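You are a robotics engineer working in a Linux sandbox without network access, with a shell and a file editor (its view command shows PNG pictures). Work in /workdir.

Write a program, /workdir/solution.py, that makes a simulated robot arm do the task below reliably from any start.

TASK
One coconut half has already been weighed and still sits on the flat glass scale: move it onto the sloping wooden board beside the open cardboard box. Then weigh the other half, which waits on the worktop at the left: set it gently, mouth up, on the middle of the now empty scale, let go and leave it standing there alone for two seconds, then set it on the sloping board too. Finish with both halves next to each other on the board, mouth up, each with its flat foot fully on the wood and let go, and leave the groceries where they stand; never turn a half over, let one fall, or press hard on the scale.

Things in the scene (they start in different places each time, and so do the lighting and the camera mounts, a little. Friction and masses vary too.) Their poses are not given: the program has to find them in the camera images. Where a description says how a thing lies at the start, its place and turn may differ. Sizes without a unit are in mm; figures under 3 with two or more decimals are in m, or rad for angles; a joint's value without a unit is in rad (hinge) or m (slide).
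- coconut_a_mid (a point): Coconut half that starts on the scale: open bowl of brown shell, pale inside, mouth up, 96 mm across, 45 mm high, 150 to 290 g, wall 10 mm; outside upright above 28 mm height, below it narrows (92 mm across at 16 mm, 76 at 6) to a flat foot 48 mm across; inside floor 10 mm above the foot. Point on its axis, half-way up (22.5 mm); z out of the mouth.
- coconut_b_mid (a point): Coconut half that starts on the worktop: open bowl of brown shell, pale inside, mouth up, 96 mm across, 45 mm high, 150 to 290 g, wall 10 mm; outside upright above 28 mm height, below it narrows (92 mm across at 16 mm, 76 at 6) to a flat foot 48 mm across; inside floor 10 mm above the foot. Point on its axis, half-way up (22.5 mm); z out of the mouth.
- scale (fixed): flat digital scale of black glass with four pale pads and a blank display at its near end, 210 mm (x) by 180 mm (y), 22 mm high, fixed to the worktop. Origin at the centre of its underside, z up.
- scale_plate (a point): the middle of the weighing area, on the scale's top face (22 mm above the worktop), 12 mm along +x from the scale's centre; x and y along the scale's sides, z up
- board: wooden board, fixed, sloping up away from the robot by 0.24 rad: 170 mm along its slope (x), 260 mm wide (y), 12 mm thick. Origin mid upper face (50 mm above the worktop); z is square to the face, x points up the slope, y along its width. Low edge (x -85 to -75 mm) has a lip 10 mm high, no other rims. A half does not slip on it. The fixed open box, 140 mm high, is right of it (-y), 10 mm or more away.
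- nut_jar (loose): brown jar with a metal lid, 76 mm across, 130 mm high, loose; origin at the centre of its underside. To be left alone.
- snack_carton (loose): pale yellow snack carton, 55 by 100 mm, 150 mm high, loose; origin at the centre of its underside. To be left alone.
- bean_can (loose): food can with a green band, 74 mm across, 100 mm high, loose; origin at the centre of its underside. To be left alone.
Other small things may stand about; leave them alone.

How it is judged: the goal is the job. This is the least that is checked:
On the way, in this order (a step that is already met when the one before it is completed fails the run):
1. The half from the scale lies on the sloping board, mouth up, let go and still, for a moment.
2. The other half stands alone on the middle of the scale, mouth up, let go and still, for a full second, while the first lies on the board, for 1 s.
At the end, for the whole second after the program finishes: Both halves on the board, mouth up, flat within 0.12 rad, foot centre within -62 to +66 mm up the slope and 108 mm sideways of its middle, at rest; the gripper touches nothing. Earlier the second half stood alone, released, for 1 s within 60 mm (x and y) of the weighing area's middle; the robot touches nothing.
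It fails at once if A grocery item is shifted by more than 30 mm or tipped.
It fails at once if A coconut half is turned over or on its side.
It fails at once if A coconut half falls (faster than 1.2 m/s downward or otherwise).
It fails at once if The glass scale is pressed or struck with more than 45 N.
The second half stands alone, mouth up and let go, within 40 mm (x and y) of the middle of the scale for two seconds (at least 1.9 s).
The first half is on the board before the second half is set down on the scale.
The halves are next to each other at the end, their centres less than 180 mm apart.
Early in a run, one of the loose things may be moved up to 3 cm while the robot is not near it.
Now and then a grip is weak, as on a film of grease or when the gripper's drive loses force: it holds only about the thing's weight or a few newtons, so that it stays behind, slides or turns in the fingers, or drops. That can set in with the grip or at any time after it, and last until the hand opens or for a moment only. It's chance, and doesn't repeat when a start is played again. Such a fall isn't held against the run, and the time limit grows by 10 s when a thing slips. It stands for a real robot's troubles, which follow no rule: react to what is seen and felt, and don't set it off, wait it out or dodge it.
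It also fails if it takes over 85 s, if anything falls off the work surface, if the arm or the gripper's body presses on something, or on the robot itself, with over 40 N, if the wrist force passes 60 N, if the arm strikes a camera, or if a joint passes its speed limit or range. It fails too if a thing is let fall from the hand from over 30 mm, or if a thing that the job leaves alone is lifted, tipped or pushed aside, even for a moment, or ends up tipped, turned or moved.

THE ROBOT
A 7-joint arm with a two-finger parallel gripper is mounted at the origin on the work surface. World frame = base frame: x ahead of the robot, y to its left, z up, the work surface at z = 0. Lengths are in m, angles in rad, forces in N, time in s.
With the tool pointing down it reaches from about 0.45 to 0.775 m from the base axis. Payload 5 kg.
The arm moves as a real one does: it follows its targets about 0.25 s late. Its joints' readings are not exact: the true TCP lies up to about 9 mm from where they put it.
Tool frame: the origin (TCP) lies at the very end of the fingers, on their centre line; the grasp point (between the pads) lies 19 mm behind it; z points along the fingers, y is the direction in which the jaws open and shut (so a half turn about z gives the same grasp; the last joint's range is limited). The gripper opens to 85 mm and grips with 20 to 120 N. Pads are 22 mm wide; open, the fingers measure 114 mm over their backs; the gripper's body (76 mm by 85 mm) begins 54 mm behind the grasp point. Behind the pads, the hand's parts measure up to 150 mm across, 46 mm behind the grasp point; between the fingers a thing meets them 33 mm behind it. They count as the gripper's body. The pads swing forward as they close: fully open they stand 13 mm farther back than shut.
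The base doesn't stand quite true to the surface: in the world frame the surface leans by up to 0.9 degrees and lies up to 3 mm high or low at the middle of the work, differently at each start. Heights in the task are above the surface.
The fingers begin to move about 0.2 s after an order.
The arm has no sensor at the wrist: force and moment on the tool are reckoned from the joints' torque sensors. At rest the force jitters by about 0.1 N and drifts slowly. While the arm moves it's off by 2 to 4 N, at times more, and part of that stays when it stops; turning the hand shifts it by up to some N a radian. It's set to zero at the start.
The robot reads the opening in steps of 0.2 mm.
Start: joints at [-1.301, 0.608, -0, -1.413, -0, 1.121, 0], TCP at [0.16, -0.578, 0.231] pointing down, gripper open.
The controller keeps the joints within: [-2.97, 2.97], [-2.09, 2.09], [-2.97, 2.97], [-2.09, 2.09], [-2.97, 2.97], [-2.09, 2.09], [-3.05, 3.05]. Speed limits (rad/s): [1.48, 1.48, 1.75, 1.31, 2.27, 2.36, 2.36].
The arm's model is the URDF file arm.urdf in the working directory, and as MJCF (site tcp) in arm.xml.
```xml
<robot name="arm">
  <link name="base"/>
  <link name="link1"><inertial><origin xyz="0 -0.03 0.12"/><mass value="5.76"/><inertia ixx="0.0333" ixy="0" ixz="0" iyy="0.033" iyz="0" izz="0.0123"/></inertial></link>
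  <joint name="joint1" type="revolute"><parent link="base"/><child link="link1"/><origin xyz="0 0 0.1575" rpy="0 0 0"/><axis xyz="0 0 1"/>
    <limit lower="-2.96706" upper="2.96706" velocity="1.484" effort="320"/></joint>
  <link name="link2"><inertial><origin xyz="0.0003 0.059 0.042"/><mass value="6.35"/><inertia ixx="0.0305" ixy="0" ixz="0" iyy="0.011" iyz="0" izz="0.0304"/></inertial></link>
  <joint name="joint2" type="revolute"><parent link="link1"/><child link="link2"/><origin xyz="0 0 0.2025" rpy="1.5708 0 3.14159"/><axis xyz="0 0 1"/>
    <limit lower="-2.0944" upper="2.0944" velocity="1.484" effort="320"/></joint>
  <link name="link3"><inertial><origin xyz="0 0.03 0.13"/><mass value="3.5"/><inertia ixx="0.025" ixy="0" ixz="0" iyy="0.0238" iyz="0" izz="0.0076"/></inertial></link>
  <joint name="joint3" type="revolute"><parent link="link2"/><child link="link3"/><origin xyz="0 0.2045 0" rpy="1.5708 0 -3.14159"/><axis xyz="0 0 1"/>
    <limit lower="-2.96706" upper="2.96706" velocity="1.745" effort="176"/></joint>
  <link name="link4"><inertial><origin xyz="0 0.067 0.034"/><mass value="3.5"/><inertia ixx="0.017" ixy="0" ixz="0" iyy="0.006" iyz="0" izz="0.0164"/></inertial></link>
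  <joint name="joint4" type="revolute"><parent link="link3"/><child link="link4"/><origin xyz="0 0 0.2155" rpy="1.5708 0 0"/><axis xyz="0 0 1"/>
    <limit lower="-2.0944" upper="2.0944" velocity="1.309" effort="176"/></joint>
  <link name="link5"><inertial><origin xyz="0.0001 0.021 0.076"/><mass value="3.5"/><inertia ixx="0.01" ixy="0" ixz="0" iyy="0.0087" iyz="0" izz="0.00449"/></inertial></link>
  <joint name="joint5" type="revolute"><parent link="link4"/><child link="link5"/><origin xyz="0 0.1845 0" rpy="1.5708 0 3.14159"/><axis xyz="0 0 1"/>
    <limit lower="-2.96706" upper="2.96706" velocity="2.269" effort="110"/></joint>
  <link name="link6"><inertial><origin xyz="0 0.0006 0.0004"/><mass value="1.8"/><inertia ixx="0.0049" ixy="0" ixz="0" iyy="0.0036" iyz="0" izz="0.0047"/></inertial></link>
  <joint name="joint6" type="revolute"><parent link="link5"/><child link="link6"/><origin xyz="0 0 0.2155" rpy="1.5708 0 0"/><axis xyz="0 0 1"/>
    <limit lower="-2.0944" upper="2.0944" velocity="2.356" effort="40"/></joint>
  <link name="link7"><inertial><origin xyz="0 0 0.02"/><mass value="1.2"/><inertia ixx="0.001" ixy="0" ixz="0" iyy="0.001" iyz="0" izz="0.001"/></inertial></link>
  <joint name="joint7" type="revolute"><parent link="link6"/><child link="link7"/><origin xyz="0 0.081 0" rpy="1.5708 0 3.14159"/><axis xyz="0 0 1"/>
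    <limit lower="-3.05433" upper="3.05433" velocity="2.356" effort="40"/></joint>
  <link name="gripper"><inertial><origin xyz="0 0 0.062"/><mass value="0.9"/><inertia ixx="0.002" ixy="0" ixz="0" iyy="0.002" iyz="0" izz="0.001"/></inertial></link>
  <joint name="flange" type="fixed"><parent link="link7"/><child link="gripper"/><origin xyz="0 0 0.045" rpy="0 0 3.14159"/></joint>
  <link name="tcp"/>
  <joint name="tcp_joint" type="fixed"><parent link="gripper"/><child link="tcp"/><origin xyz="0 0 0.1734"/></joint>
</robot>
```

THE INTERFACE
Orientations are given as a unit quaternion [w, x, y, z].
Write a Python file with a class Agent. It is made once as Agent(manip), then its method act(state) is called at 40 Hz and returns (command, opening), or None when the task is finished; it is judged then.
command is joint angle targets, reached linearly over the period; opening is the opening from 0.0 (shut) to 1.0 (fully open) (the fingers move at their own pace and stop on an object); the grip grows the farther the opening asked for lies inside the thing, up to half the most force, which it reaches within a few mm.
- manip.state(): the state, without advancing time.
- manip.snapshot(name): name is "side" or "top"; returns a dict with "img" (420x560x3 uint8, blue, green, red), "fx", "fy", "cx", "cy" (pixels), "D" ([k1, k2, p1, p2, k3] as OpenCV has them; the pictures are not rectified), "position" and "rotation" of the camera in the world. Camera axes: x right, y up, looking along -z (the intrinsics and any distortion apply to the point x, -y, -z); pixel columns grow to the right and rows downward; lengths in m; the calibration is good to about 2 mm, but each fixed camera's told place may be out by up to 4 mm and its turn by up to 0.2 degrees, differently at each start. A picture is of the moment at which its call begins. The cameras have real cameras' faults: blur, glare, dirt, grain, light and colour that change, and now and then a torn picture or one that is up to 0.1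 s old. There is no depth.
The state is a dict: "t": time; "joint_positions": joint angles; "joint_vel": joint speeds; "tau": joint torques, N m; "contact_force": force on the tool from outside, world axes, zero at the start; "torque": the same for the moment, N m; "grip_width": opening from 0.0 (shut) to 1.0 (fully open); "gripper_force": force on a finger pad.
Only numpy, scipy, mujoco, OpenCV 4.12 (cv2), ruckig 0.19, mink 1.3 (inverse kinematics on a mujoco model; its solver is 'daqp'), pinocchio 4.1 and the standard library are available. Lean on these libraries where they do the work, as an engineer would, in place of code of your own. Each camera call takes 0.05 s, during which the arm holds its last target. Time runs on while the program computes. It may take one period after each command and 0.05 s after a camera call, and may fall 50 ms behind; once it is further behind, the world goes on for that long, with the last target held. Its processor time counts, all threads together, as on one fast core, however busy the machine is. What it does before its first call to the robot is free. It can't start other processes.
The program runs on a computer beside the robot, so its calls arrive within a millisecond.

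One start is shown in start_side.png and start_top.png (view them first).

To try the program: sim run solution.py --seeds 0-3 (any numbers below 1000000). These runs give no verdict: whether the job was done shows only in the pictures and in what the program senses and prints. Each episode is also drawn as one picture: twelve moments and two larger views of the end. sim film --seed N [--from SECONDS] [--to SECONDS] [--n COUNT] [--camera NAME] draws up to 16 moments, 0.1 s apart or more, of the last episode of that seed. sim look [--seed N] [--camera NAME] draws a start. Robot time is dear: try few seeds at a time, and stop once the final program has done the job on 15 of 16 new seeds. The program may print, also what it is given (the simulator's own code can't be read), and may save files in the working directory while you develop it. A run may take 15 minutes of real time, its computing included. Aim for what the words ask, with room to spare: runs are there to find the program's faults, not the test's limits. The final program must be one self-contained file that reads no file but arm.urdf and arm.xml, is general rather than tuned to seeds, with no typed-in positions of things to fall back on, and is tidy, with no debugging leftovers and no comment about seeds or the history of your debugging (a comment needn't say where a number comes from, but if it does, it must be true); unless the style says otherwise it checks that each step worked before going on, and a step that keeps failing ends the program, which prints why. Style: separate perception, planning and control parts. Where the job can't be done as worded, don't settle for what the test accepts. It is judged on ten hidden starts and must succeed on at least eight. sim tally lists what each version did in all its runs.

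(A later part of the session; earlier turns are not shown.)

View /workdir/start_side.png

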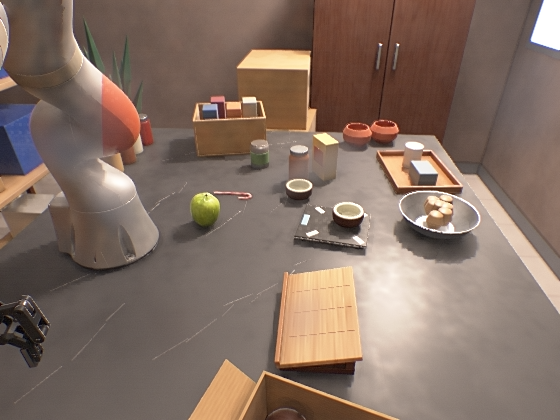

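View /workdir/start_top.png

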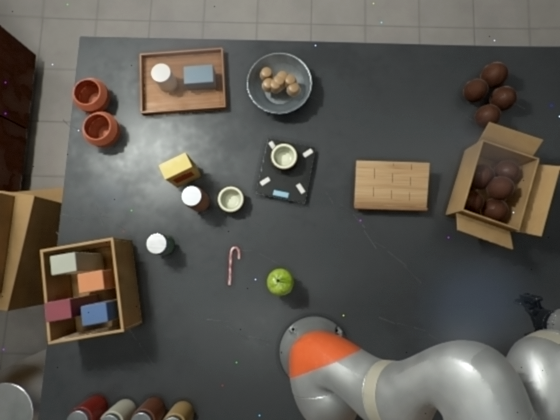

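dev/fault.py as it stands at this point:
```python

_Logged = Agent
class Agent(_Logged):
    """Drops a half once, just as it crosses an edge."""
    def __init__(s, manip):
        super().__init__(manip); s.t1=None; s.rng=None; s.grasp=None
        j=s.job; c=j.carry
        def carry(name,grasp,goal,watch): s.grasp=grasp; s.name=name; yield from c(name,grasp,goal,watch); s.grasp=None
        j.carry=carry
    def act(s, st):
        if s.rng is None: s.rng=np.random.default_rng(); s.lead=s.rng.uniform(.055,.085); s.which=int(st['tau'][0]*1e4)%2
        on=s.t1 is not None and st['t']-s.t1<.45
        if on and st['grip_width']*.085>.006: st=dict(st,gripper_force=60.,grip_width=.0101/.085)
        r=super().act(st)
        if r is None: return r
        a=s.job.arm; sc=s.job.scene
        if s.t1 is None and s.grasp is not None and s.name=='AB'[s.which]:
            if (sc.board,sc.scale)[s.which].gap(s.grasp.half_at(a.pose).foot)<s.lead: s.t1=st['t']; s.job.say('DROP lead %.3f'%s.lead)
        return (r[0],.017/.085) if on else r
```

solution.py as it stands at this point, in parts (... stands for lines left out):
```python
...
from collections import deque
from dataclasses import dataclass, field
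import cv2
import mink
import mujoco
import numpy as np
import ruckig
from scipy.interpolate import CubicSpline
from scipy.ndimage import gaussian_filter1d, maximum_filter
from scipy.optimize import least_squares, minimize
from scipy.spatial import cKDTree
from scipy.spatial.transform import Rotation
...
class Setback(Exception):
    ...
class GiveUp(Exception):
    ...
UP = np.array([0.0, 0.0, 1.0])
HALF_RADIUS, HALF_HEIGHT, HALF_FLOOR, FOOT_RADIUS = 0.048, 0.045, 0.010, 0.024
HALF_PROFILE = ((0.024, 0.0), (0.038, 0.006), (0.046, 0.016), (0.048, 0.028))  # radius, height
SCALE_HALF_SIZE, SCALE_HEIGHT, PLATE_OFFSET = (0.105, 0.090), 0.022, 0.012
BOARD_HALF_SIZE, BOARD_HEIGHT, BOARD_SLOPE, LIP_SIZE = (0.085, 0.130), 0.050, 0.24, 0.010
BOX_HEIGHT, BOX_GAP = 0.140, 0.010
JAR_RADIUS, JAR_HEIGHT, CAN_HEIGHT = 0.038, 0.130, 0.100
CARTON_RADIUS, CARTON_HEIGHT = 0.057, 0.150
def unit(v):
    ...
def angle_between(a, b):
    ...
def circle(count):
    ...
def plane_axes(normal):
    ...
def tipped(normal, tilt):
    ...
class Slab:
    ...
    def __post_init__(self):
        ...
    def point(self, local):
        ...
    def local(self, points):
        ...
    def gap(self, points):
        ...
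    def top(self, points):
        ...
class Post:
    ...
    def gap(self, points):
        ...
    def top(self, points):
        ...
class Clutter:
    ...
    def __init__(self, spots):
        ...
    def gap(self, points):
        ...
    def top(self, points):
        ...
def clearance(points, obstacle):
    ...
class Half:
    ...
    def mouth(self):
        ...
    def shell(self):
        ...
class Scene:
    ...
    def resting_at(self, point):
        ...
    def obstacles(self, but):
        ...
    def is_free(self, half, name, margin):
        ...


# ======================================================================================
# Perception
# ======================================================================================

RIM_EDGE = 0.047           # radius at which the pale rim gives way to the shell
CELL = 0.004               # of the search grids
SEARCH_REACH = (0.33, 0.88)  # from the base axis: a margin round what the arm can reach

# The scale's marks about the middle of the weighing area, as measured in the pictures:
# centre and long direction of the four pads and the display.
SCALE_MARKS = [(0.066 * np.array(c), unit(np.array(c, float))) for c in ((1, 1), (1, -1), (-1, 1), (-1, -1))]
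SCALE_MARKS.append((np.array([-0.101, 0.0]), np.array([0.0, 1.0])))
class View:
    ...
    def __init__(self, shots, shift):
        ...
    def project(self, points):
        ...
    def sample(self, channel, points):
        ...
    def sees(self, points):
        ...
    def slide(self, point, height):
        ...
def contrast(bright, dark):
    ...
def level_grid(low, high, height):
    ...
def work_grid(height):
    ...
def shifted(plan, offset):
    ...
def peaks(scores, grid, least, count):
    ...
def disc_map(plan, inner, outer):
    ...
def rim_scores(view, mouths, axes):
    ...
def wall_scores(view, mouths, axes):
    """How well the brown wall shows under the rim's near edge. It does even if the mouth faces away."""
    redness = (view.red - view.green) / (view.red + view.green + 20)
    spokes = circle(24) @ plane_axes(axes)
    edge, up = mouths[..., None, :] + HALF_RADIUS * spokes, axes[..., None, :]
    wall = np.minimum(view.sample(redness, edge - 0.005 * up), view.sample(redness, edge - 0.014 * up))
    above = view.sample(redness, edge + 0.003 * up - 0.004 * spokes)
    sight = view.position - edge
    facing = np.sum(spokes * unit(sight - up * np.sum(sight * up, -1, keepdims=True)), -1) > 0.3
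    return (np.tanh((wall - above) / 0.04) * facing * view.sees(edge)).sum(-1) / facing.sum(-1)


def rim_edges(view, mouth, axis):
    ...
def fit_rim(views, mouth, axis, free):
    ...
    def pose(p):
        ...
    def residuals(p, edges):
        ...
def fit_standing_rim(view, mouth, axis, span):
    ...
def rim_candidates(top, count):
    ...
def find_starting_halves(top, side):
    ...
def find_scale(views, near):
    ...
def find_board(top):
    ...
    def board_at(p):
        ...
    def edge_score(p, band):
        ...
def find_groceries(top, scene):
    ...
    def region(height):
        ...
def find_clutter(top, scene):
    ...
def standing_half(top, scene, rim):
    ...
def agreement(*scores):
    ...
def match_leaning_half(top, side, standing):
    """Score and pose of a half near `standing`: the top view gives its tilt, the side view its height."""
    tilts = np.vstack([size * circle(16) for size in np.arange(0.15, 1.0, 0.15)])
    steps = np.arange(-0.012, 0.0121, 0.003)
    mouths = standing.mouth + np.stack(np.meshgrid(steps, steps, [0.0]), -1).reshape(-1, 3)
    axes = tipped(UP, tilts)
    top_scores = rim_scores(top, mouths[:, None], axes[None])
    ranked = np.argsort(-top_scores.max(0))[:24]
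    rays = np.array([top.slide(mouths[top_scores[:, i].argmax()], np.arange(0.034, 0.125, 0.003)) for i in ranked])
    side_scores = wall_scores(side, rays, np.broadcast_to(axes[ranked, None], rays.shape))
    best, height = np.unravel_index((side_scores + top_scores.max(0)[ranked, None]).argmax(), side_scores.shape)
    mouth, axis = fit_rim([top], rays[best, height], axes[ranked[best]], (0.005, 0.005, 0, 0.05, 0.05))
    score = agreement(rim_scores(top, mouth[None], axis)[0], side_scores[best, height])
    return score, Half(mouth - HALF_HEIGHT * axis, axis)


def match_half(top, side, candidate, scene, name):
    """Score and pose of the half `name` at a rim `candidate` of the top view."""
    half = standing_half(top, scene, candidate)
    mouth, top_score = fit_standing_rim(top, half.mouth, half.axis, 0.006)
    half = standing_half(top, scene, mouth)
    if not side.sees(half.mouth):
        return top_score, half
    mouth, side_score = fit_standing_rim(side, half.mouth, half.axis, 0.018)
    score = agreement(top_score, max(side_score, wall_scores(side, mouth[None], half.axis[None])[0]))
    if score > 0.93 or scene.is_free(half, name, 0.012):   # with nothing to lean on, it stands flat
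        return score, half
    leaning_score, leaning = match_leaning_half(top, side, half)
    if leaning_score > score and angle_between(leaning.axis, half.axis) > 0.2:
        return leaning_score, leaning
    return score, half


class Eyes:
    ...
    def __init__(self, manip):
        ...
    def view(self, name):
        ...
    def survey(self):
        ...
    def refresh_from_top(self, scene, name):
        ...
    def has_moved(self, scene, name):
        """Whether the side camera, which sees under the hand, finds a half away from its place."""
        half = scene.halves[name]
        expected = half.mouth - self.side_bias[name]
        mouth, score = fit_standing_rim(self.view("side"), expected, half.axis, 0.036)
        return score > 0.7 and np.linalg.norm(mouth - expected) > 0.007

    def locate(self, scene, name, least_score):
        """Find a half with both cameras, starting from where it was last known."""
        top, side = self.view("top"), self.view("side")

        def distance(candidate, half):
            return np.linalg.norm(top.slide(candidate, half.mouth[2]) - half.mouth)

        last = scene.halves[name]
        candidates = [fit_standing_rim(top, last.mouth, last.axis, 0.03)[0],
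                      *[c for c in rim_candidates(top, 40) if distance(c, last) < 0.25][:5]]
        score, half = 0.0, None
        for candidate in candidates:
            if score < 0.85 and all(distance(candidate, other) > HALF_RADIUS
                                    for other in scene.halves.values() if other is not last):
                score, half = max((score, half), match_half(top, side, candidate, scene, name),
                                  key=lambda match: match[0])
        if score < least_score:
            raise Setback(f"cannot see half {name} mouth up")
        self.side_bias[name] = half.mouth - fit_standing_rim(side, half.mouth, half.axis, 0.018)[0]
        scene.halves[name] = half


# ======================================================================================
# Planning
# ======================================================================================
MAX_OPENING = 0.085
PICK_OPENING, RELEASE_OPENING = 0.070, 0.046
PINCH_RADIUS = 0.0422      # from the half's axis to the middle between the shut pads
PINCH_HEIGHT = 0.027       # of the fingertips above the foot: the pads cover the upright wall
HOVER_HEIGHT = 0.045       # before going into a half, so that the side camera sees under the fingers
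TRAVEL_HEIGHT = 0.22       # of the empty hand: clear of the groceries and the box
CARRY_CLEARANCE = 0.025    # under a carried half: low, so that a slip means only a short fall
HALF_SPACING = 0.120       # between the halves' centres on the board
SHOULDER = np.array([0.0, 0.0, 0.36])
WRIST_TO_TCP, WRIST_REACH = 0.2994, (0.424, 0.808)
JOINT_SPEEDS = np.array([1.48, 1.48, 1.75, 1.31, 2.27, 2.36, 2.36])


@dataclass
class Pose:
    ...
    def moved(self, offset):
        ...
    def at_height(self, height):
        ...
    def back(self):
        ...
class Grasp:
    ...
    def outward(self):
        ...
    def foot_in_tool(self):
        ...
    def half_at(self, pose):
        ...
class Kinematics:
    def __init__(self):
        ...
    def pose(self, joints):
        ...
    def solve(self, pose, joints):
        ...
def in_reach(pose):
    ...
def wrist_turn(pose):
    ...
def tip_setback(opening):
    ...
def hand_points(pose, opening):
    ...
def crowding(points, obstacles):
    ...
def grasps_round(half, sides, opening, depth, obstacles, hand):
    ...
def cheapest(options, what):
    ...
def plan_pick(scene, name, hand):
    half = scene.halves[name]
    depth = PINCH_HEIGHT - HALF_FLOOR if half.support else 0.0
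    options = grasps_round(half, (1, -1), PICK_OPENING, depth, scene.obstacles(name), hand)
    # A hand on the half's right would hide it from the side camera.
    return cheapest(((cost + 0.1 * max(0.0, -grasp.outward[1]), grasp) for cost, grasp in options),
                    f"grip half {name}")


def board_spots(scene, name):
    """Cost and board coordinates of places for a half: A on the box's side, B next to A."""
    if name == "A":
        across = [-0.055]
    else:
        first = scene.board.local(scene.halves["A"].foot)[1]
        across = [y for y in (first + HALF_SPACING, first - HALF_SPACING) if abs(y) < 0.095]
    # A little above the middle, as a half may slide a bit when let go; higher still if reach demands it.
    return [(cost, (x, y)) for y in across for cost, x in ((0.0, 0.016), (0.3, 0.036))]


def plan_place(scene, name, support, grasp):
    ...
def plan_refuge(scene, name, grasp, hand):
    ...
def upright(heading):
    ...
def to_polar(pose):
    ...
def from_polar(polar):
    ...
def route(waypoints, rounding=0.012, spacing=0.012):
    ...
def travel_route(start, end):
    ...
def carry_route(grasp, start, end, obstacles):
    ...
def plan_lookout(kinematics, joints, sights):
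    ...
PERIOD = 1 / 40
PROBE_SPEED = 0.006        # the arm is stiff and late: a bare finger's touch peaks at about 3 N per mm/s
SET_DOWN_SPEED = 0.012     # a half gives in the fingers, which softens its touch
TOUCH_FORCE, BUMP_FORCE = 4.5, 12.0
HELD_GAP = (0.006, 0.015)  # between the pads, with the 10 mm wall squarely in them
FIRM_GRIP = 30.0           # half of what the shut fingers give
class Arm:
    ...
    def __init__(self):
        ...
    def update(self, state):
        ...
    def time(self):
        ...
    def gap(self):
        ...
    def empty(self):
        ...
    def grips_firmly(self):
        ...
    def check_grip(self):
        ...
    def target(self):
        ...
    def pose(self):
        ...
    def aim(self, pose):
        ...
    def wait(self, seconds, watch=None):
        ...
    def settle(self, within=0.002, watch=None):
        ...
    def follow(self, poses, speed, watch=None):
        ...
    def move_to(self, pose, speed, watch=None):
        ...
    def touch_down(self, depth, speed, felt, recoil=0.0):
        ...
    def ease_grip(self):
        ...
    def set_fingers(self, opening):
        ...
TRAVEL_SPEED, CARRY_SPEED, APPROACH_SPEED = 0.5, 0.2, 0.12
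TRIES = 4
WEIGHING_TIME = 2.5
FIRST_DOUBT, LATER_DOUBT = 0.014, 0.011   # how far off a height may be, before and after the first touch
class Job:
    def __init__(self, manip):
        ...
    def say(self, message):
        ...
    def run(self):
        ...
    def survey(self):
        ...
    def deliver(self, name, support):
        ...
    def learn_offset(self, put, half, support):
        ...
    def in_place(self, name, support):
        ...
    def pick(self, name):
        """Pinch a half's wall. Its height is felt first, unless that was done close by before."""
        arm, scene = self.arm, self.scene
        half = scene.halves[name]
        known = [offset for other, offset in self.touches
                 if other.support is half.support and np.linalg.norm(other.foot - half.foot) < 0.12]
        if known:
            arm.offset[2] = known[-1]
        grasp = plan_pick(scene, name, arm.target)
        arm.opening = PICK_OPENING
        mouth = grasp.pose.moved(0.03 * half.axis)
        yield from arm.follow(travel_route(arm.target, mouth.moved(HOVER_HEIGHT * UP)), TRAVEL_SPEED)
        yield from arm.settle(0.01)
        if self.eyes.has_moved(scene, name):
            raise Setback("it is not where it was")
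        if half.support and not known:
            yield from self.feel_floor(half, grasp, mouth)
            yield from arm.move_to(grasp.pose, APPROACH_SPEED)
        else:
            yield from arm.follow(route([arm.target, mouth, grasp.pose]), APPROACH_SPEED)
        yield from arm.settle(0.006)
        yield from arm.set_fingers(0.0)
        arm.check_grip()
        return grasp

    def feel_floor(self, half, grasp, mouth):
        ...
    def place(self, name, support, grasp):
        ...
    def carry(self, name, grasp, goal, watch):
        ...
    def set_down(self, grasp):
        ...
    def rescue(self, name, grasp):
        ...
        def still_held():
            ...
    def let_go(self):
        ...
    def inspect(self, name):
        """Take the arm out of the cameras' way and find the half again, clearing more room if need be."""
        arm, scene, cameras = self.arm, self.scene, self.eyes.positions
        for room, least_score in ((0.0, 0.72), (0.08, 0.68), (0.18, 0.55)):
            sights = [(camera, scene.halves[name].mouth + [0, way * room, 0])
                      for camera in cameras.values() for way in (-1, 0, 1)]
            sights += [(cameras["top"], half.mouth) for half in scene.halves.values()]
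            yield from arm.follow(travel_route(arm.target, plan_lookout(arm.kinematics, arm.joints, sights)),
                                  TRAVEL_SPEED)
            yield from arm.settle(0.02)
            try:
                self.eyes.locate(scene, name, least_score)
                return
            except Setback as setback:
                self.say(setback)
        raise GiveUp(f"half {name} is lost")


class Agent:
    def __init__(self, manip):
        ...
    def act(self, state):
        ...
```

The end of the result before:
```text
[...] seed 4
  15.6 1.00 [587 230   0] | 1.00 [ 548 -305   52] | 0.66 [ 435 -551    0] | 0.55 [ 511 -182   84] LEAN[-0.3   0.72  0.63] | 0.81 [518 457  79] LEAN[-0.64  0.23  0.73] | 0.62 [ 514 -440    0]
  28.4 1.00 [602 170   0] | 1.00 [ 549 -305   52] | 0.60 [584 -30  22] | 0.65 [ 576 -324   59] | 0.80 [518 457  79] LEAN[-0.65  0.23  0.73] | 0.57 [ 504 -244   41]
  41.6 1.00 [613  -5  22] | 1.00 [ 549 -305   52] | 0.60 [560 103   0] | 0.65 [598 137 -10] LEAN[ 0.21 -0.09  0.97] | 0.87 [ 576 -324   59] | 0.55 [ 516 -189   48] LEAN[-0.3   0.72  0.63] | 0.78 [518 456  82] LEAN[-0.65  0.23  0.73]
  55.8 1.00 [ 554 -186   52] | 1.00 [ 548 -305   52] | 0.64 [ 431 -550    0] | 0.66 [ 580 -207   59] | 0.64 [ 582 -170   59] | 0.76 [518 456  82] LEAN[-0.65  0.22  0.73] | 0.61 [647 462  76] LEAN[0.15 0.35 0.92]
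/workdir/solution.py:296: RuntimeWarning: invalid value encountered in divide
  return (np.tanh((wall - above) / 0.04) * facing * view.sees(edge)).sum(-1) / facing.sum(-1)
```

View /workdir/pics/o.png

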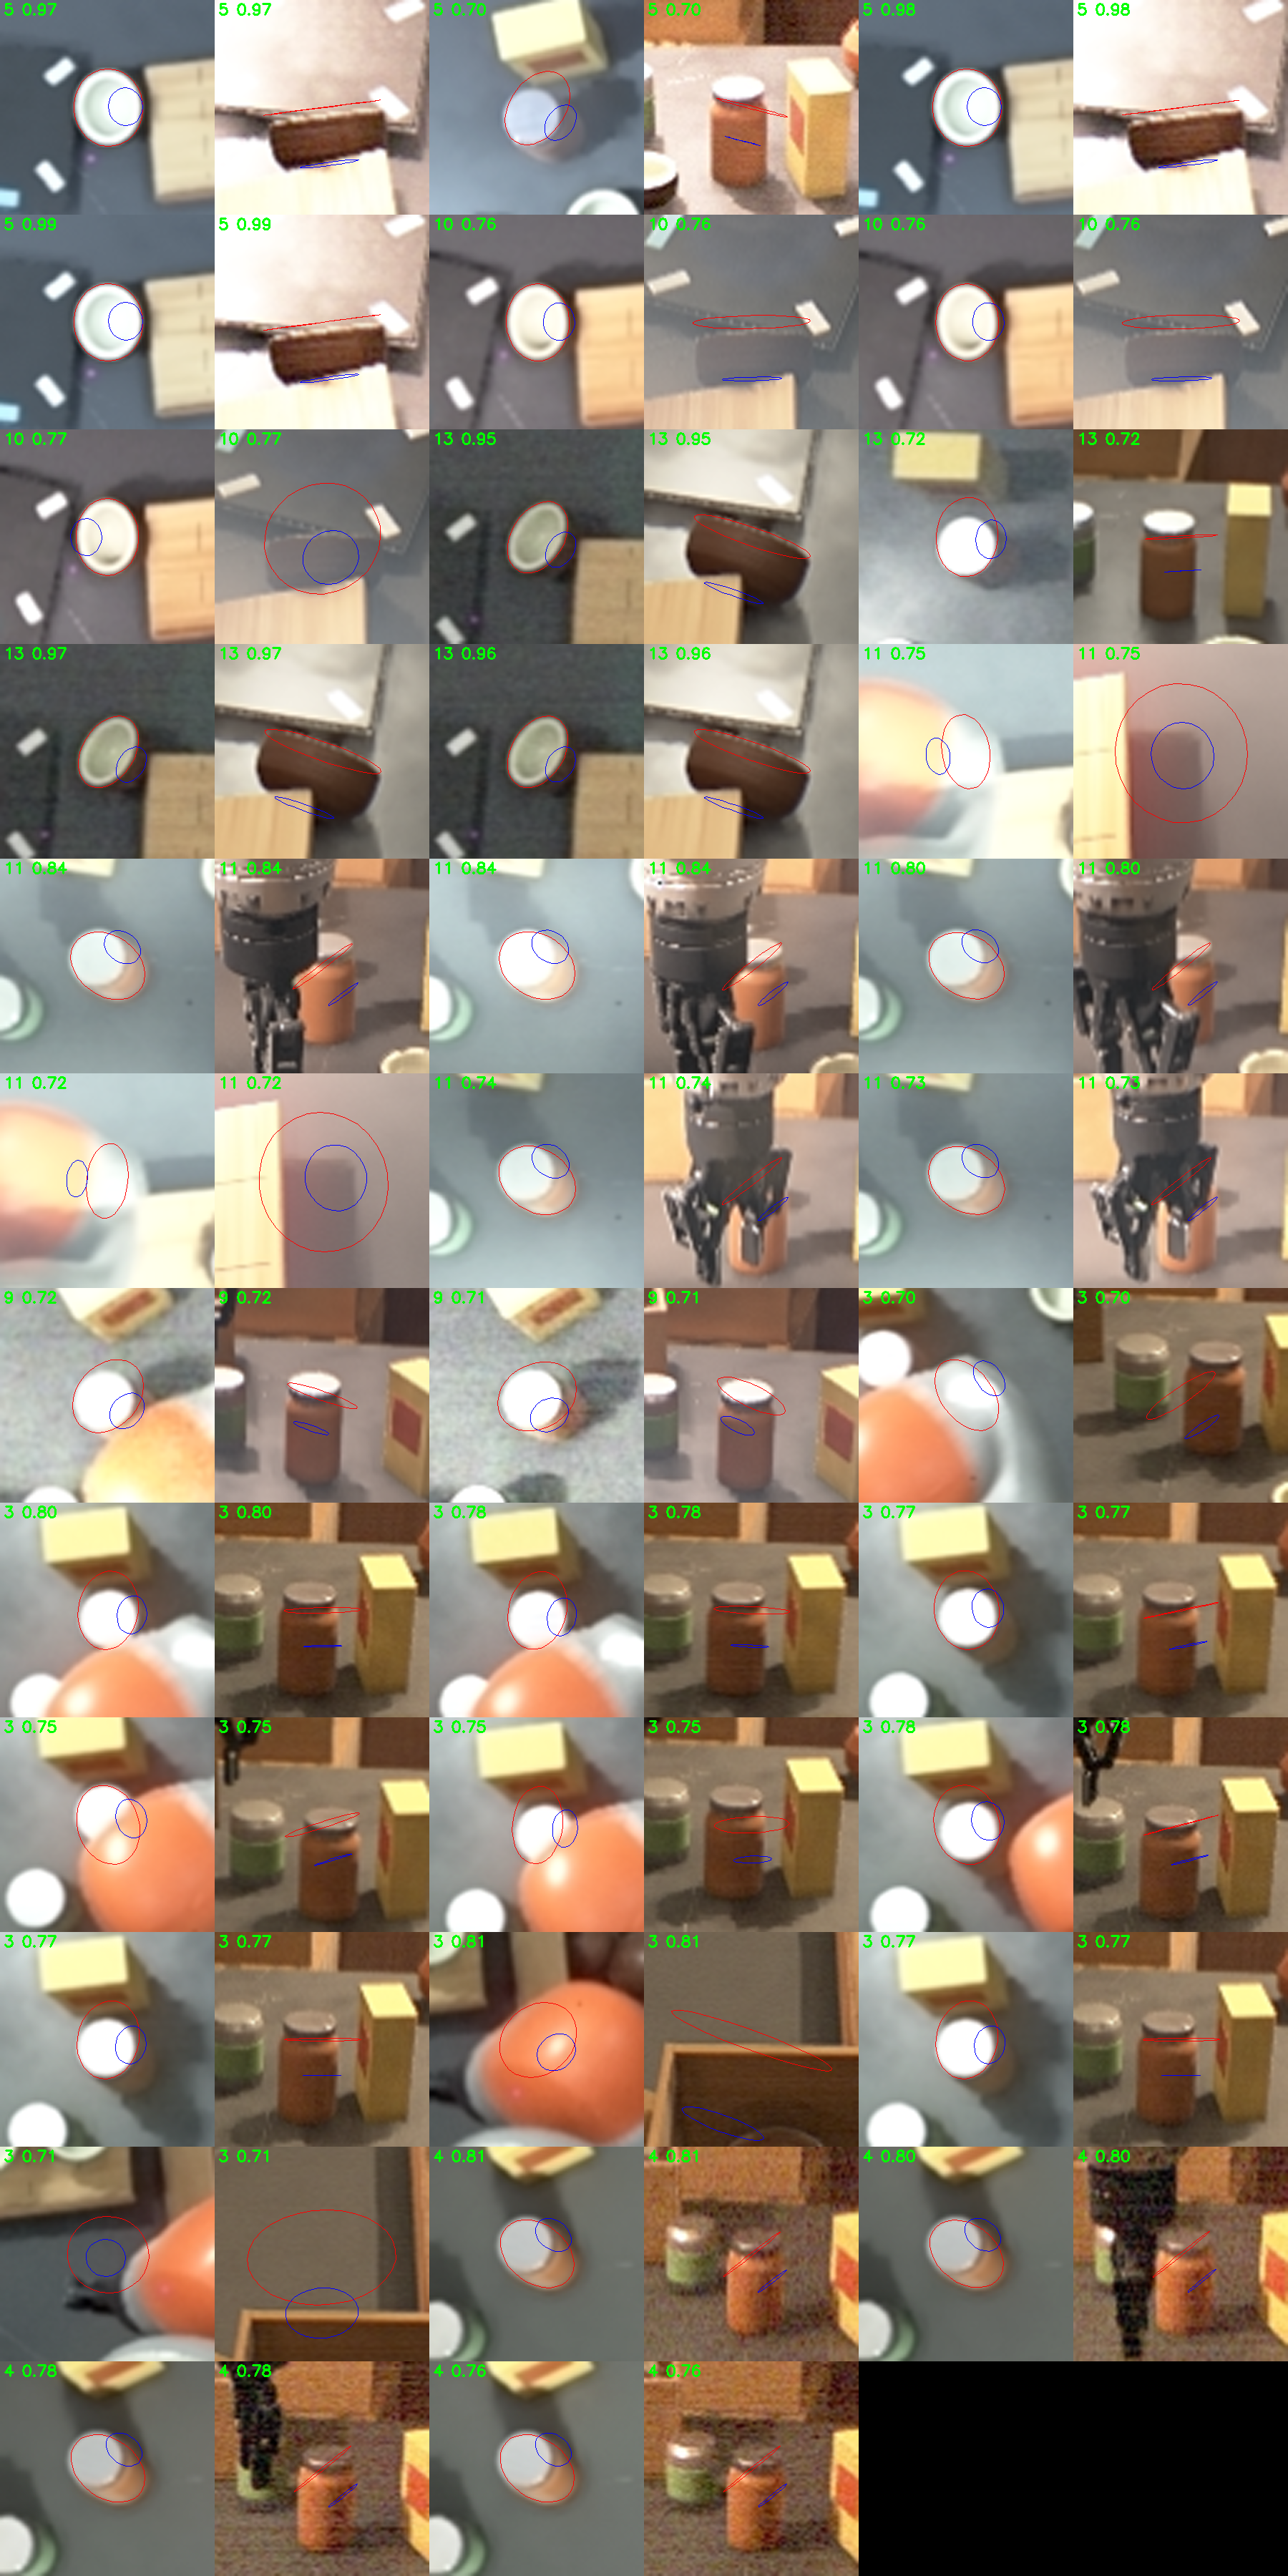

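```bash
cd /workdir; python - <<'E'
s=open('solution.py').read()
def rep(a,b):
    global s
    assert s.count(a)==1,a
    s=s.replace(a,b)
def between(a,b,new):
    global s
    i=s.index(a); j=s.index(b,i); s=s[:i]+new+s[j:]
rep("/ 0.04) * facing * view.sees(edge)).sum(-1) / facing.sum(-1)","/ 0.025) * facing * view.sees(edge)).sum(-1) / np.maximum(facing.sum(-1), 1)")
between("    ranked = np.argsort(-top_scores","    mouth, axis = fit_rim([top], rays",'''    ranked = np.argsort(-top_scores.max(0))[:24]
    # The mouth's height if the shell touches the support, give or take what the cameras are out by.
    radii, heights = np.array(HALF_PROFILE).T
    upright_share = axes[:, 2:]
    rests = ((HALF_HEIGHT - heights) * upright_share + radii * np.sqrt(1 - upright_share ** 2)).max(1)
    levels = standing.foot[2] + rests[:, None] + np.arange(-0.012, 0.0211, 0.003)
    rays = np.array([top.slide(mouths[top_scores[:, i].argmax()], levels[i]) for i in ranked])
    side_scores = wall_scores(side, rays, np.broadcast_to(axes[ranked, None], rays.shape))
    best, height = np.unravel_index((side_scores + top_scores.max(0)[ranked, None]).argmax(), side_scores.shape)
''')
between("        last = scene.halves[name]\n        candidates","        if score < least_score",'''        last = scene.halves[name]
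        taken = [half.mouth for half in scene.halves.values() if half is not last]
        taken += [post.centre for post in scene.bystanders if isinstance(post, Post)]
        candidates = [fit_standing_rim(top, last.mouth, last.axis, 0.03)[0], *rim_candidates(top, 40)]
        candidates = [c for c in candidates if distance(c, last.mouth) < 0.2
                      and all(distance(c, other) > HALF_RADIUS for other in taken)]
        score, half = 0.0, None
        for candidate in candidates[:6]:
            score, half = max((score, half), match_half(top, side, candidate, scene, name),
                              key=lambda match: match[0])
            if score > SURE_MATCH:
                break
''')
rep('''        def distance(candidate, half):
            return np.linalg.norm(top.slide(candidate, half.mouth[2]) - half.mouth)''','''        def distance(candidate, point):
            return np.linalg.norm(top.slide(candidate, point[2]) - point)''')
rep("if score > 0.93 or","if score > SURE_MATCH or")
rep("CELL = 0.004 ","SURE_MATCH = 0.93          # a score that ends the search for a half\nCELL = 0.004 ")
rep("((0.0, 0.72), (0.08, 0.68), (0.18, 0.55))","((0.0, 0.8), (0.08, 0.75), (0.18, 0.7))")
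rep('''        """Whether the side camera, which sees under the hand, finds a half away from its place."""''','''        """Whether the side camera, which sees under the hand, finds a standing half away from its place."""''')
rep("if self.eyes.has_moved(scene, name):","if half.support and self.eyes.has_moved(scene, name):")
rep("mouth = grasp.pose.moved(0.03 * half.axis)","mouth = grasp.pose.moved(0.03 * grasp.pose.back)")
between("    depth = PINCH_HEIGHT - HALF_FLOOR if half","def board_spots",'''    depth = PINCH_HEIGHT - HALF_FLOOR if half.support else 0.0
    # The hand follows a leaning half only so far; the jaws then shut along the line it leans about.
    axis = tipped(UP, half.axis[:2] * min(1.0, MAX_LEAN / (np.hypot(*half.axis[:2]) + 1e-9)))
    axis = half.axis if half.support else axis
    options = grasps_round(Half(half.mouth - HALF_HEIGHT * axis, axis), (1, -1), PICK_OPENING, depth,
                           scene.obstacles(name), hand)
    # A hand on the half's right would hide it from the side camera.
    return cheapest(((cost + 8 * abs(grasp.outward @ half.axis) + 0.1 * max(0.0, -grasp.outward[1]), grasp)
                     for cost, grasp in options), f"grip half {name}")


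''')
rep('''    axis = tipped(UP, half.axis[:2] * min(1.0, MAX_LEAN / (np.hypot(*half.axis[:2]) + 1e-9)))
    axis = half.axis if half.support else axis
''','''    axis = half.axis if angle_between(half.axis, UP) < MAX_LEAN else tipped(UP, MAX_LEAN * unit(half.axis[:2]))
''')
rep("HALF_SPACING = 0.120 ","MAX_LEAN = 0.35            # of the hand; more would bring the wrist near its singular pose\nHALF_SPACING = 0.120 ")
open('solution.py','w').write(s)
E
python dev/replay.py 5,10,13,11,3 | cut -c1-200; sed -i "s/s.which=int(st\['tau'\]\[0\]\*1e4)%2/s.which=0/" dev/fault.py;  bash dev/gof.sh 5,10,13
```

```text
seed 5
  13.4 1.00 [419 394   0] | 0.99 [ 526 -220   27] LEAN[-0.14  0.67  0.73] | 0.61 [ 465 -281   44] | 0.55 [ 547 -433   61] | 0.59 [ 434 -541    0] | 0.56 [ 681 -561    0]
  14.5 1.00 [419 394   0] | 1.00 [ 526 -220   27] LEAN[-0.14  0.67  0.73] | 0.57 [ 466 -278   45] | 0.56 [ 680 -560    0]
  15.7 1.00 [419 394   0] | 0.99 [ 527 -220   27] LEAN[-0.14  0.67  0.73] | 0.59 [ 466 -278   45] | 0.57 [ 681 -561    0]
seed 10
  13.0 1.00 [507 304   0] | 0.81 [ 503 -254   35] LEAN[-0.11  0.77  0.63] | 0.61 [ 428 -332   43] LEAN[-0.15  0.41  0.9 ]
  14.2 1.00 [507 304   0] | 0.82 [ 502 -253   41] LEAN[-0.1   0.77  0.62] | 0.58 [ 428 -333   46] LEAN[-0.16  0.4   0.9 ]
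  14.9 1.00 [507 304   0] | 0.84 [ 503 -253   40] LEAN[-0.11  0.77  0.63] | 0.58 [ 430 -320   51] LEAN[-0.2   0.2   0.96]
seed 13
  13.1 1.00 [622 272   0] | 0.98 [ 554 -279   33] LEAN[0.28 0.79 0.54] | 0.59 [ 532 -311   86] LEAN[-0.54 -0.07  0.84] | 0.67 [ 435 -339   51] LEAN[-0.01  0.43  0.9 ]
  13.8 1.00 [622 272   0] | 0.98 [ 554 -280   30] LEAN[0.29 0.79 0.54] | 0.71 [ 438 -345   51] LEAN[-0.02  0.58  0.82] | 0.58 [ 464 -227    0]
  14.9 1.00 [622 272   0] | 0.98 [ 554 -279   33] LEAN[0.28 0.79 0.54] | 0.57 [ 532 -328   90] LEAN[-0.53  0.21  0.82] | 0.72 [ 437 -347   51] LEAN[0.   0.67 0.74] | 0.59 [ 489 -225    0]
seed 11
  19.9 1.00 [599 259   0] | 0.94 [ 480 -502   51] | 0.76 [ 442 -407   43] | 0.56 [ 587 -322   16] LEAN[-0.08 -0.54  0.84] | 0.79 [500 406  41] LEAN[-0.61  0.26  0.75] | 0.64 [ 520 -508   60]
  30.1 1.00 [599 259   0] | 0.85 [ 473 -507   49] | 0.63 [502 407  42] LEAN[-0.64  0.22  0.74] | 0.64 [ 444 -400   44]
  40.2 1.00 [599 259   0] | 0.95 [ 474 -502   49] | 0.65 [ 451 -379   46] | 0.59 [501 406  42] LEAN[-0.61  0.26  0.74]
  55.7 1.00 [477  95  22] | 0.92 [ 469 -508   48] | 0.74 [ 443 -401   44]
  69.0 0.96 [ 474 -502   49] | 0.95 [ 473 -384   51] | 0.65 [503 408  34] LEAN[-0.64  0.24  0.73] | 0.59 [ 511 -393   61]
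  69.6 0.98 [ 474 -384   52] | 0.97 [ 475 -502   50] | 0.66 [503 407  36] LEAN[-0.64  0.23  0.73] | 0.60 [ 511 -393   60] | 0.67 [ 522 -510   61]
seed 3
  12.2 1.00 [659 211   0] | 1.00 [495  59  22] | 0.70 [511 349   0] | 0.56 [561 443   0] | 0.63 [ 559 -358   43] | 0.66 [ 536 -224   50] LEAN[-0.23  0.52  0.82] | 0.87 [465  65  22] | 0.62 [ 401 -568 
  21.6 1.00 [518  37  22] | 1.00 [659 211   0] | 0.70 [513 349   0] | 0.63 [ 559 -358   43] | 0.65 [ 536 -224   51] LEAN[-0.23  0.53  0.82] | 0.62 [ 401 -567    0] | 0.59 [ 546 -267   43]
  33.9 1.00 [659 211   0] | 1.00 [ 610 -337   56] | 0.65 [ 449 -555    0] | 0.71 [ 456 -386   17] LEAN[-0.09 -0.25  0.96] | 0.61 [ 558 -359   42] | 0.66 [ 545 -264   42] | 0.61 [ 537 -225   50] LEAN[-
  49.0 1.00 [602  94  22] | 1.00 [ 610 -337   56] | 0.78 [566 418  40] LEAN[-0.08  0.61  0.79] | 0.60 [ 556 -360   42] | 0.65 [ 545 -266   42] | 0.65 [ 536 -225   50] LEAN[-0.22  0.51  0.83]
  59.5 1.00 [547  37  22] | 1.00 [ 610 -337   56] | 0.57 [581 204   0] | 0.56 [560 441   0] | 0.61 [ 556 -368   42] | 0.66 [ 545 -265   42] | 0.65 [ 536 -224   50] LEAN[-0.22  0.52  0.83]
  71.2 1.00 [ 589 -220   55] | 1.00 [ 610 -337   56] | 0.70 [ 438 -388    0] | 0.64 [ 556 -360   42] | 0.66 [ 448 -554    0]
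  71.7 1.00 [ 589 -220   55] | 1.00 [ 610 -337   56] | 0.57 [568 441   0] | 0.65 [ 558 -358   43] | 0.73 [ 448 -405   -2] LEAN[-0.    0.3   0.95] | 0.65 [ 436 -563    0]
seed 5: ran (17.83 s, 1.86 s of it while the program computed)
  peaks (forces smoothed over 0.04 s; joint_speed as a share of its limit): {'wrist_N': 15.2, 'joint_speed': 0.55}
  printed:
    KEY 1.3870_0.3000
      7.9 s:   touch after 18.2 mm; offset [0. 0. 0.] gap 70.0
     11.1 s: DROP lead 0.055
     11.9 s: half A: it dropped
     11.9 s: half A: the grip is not sound (17.0 mm, 0 N)
     13.6 s: cannot see half A mouth up
     14.5 s: cannot see half A mouth up
     15.7 s: cannot see half A mouth up
     15.7 s: giving up: half A is lost
seed 10: ran (58.7 s, 0.97 s of it while the program computed)
  peaks (forces smoothed over 0.04 s; joint_speed as a share of its limit): {'wrist_N': 17.54, 'joint_speed': 0.63}
  printed:
    KEY 1.4095_0.3407
      7.2 s:   touch after 14.0 mm; offset [0. 0. 0.] gap 70.0
     10.6 s: DROP lead 0.065
     11.4 s: half A: it dropped
     11.4 s: half A: the grip is not sound (17.0 mm, 0 N)
     13.1 s:   seen A moved [ -5.6  90.9 -63.8] local [ 510. -224.] score 0.56 tilt 0.37 dz 19.4; score 0.43 tilt 0.85 dz 28.3; score 0.41 tilt 0.00 dz 0.0; score 0.44 tilt 0.00 dz 0.0; score 0.91 tilt 0.00 dz 0.0; score 0.49 tilt 0.53 dz 8.3; 
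     19.4 s:   touch after 13.0 mm; offset [ 0.  0. -0.] gap 70.0
     25.6 s:   touch after 23.2 mm; offset [ 0.  0. -2.] gap 10.5
     28.6 s:   seen A moved [4.3 7.4 1.3] local [ 21. -48.] score 0.98 tilt 0.00 dz 0.0; 
     28.6 s: half A stands on the board
     34.7 s:   touch after 8.2 mm; offset [ 0.9 -6.8 -2. ] gap 70.0
     41.7 s:   touch after 25.1 mm; offset [ 0.9 -6.8  0.9] gap 9.2
     45.0 s:   seen B moved [ 1.2 -0.2 -0. ] local [13.  0.] score 0.98 tilt 0.00 dz 0.0; 
     45.0 s: half B stands on the scale
     53.5 s:   touch after 23.9 mm; offset [ 0.3 -6.7 -0. ] gap 8.6
     56.5 s:   seen B moved [ 5.3 -0.2  1.3] local [21. 71.] score 0.99 tilt 0.00 dz 0.0; 
     56.5 s: half B stands on the board
     57.0 s:   seen A moved [0.1 0.  0. ] local [ 21. -48.] score 0.99 tilt 0.00 dz 0.0; 
     57.0 s: done: both halves stand on the board
seed 13: ran (73.28 s, 0.97 s of it while the program computed)
  peaks (forces smoothed over 0.04 s; joint_speed as a share of its limit): {'wrist_N': 21.7, 'joint_speed': 0.63}
  printed:
    KEY 1.4030_0.3362
      7.5 s:   touch after 16.4 mm; offset [0. 0. 0.] gap 70.0
     10.8 s: DROP lead 0.058
     11.5 s: half A: it dropped
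     11.5 s: half A: the grip is not sound (17.0 mm, 0 N)
     13.2 s:   seen A moved [-67.  109.3 -64.3] local [ 466. -242.] score 1.00 tilt 0.00 dz 0.0; score 0.50 tilt 0.00 dz 0.0; 
     19.0 s:   touch after 11.0 mm; offset [ 0.   0.  -2.4] gap 70.0
     25.2 s:   touch after 27.9 mm; offset [ 0.   0.  -2.4] gap 8.8
     25.8 s: half A: the grip is not sound (9.4 mm, 25 N)
     28.1 s:   seen A moved [6.1 6.1 1.5] local [  8. 102.] score 0.99 tilt 0.00 dz 0.0; 
     33.1 s:   touch after 10.0 mm; offset [ 0.   0.  -2.4] gap 70.0
     38.8 s:   touch after 23.8 mm; offset [ 0.   0.  -1.4] gap 9.9
     42.1 s:   seen A moved [10.8  5.9  2.6] local [ 27. -49.] score 1.00 tilt 0.00 dz 0.0; 
     42.1 s: half A stands on the board
     49.2 s:   touch after 11.8 mm; offset [-0.2 -6.2 -1.4] gap 70.0
     56.2 s:   touch after 22.6 mm; offset [-0.2 -6.2 -2.2] gap 9.5
     59.5 s:   seen B moved [ 8.5 -0.4  0. ] local [20.  1.] score 1.00 tilt 0.00 dz 0.0; 
     59.5 s: half B stands on the scale
     68.0 s:   touch after 23.3 mm; offset [-4.4 -6.  -2.4] gap 8.8
     71.0 s:   seen B moved [3.9 0.8 0.9] local [20. 72.] score 1.00 tilt 0.00 dz 0.0; 
     71.0 s: half B stands on the board
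     71.6 s:   seen A moved [0.1 0.  0. ] local [ 27. -49.] score 1.00 tilt 0.00 dz 0.0; 
     71.6 s: done: both halves stand on the board
seed 5 drawn, picture: /workdir/pics/film_42_5.png
seed 10 drawn, picture: /workdir/pics/film_42_10.png
seed 13 drawn, picture: /workdir/pics/film_42_13.png
3 run
```

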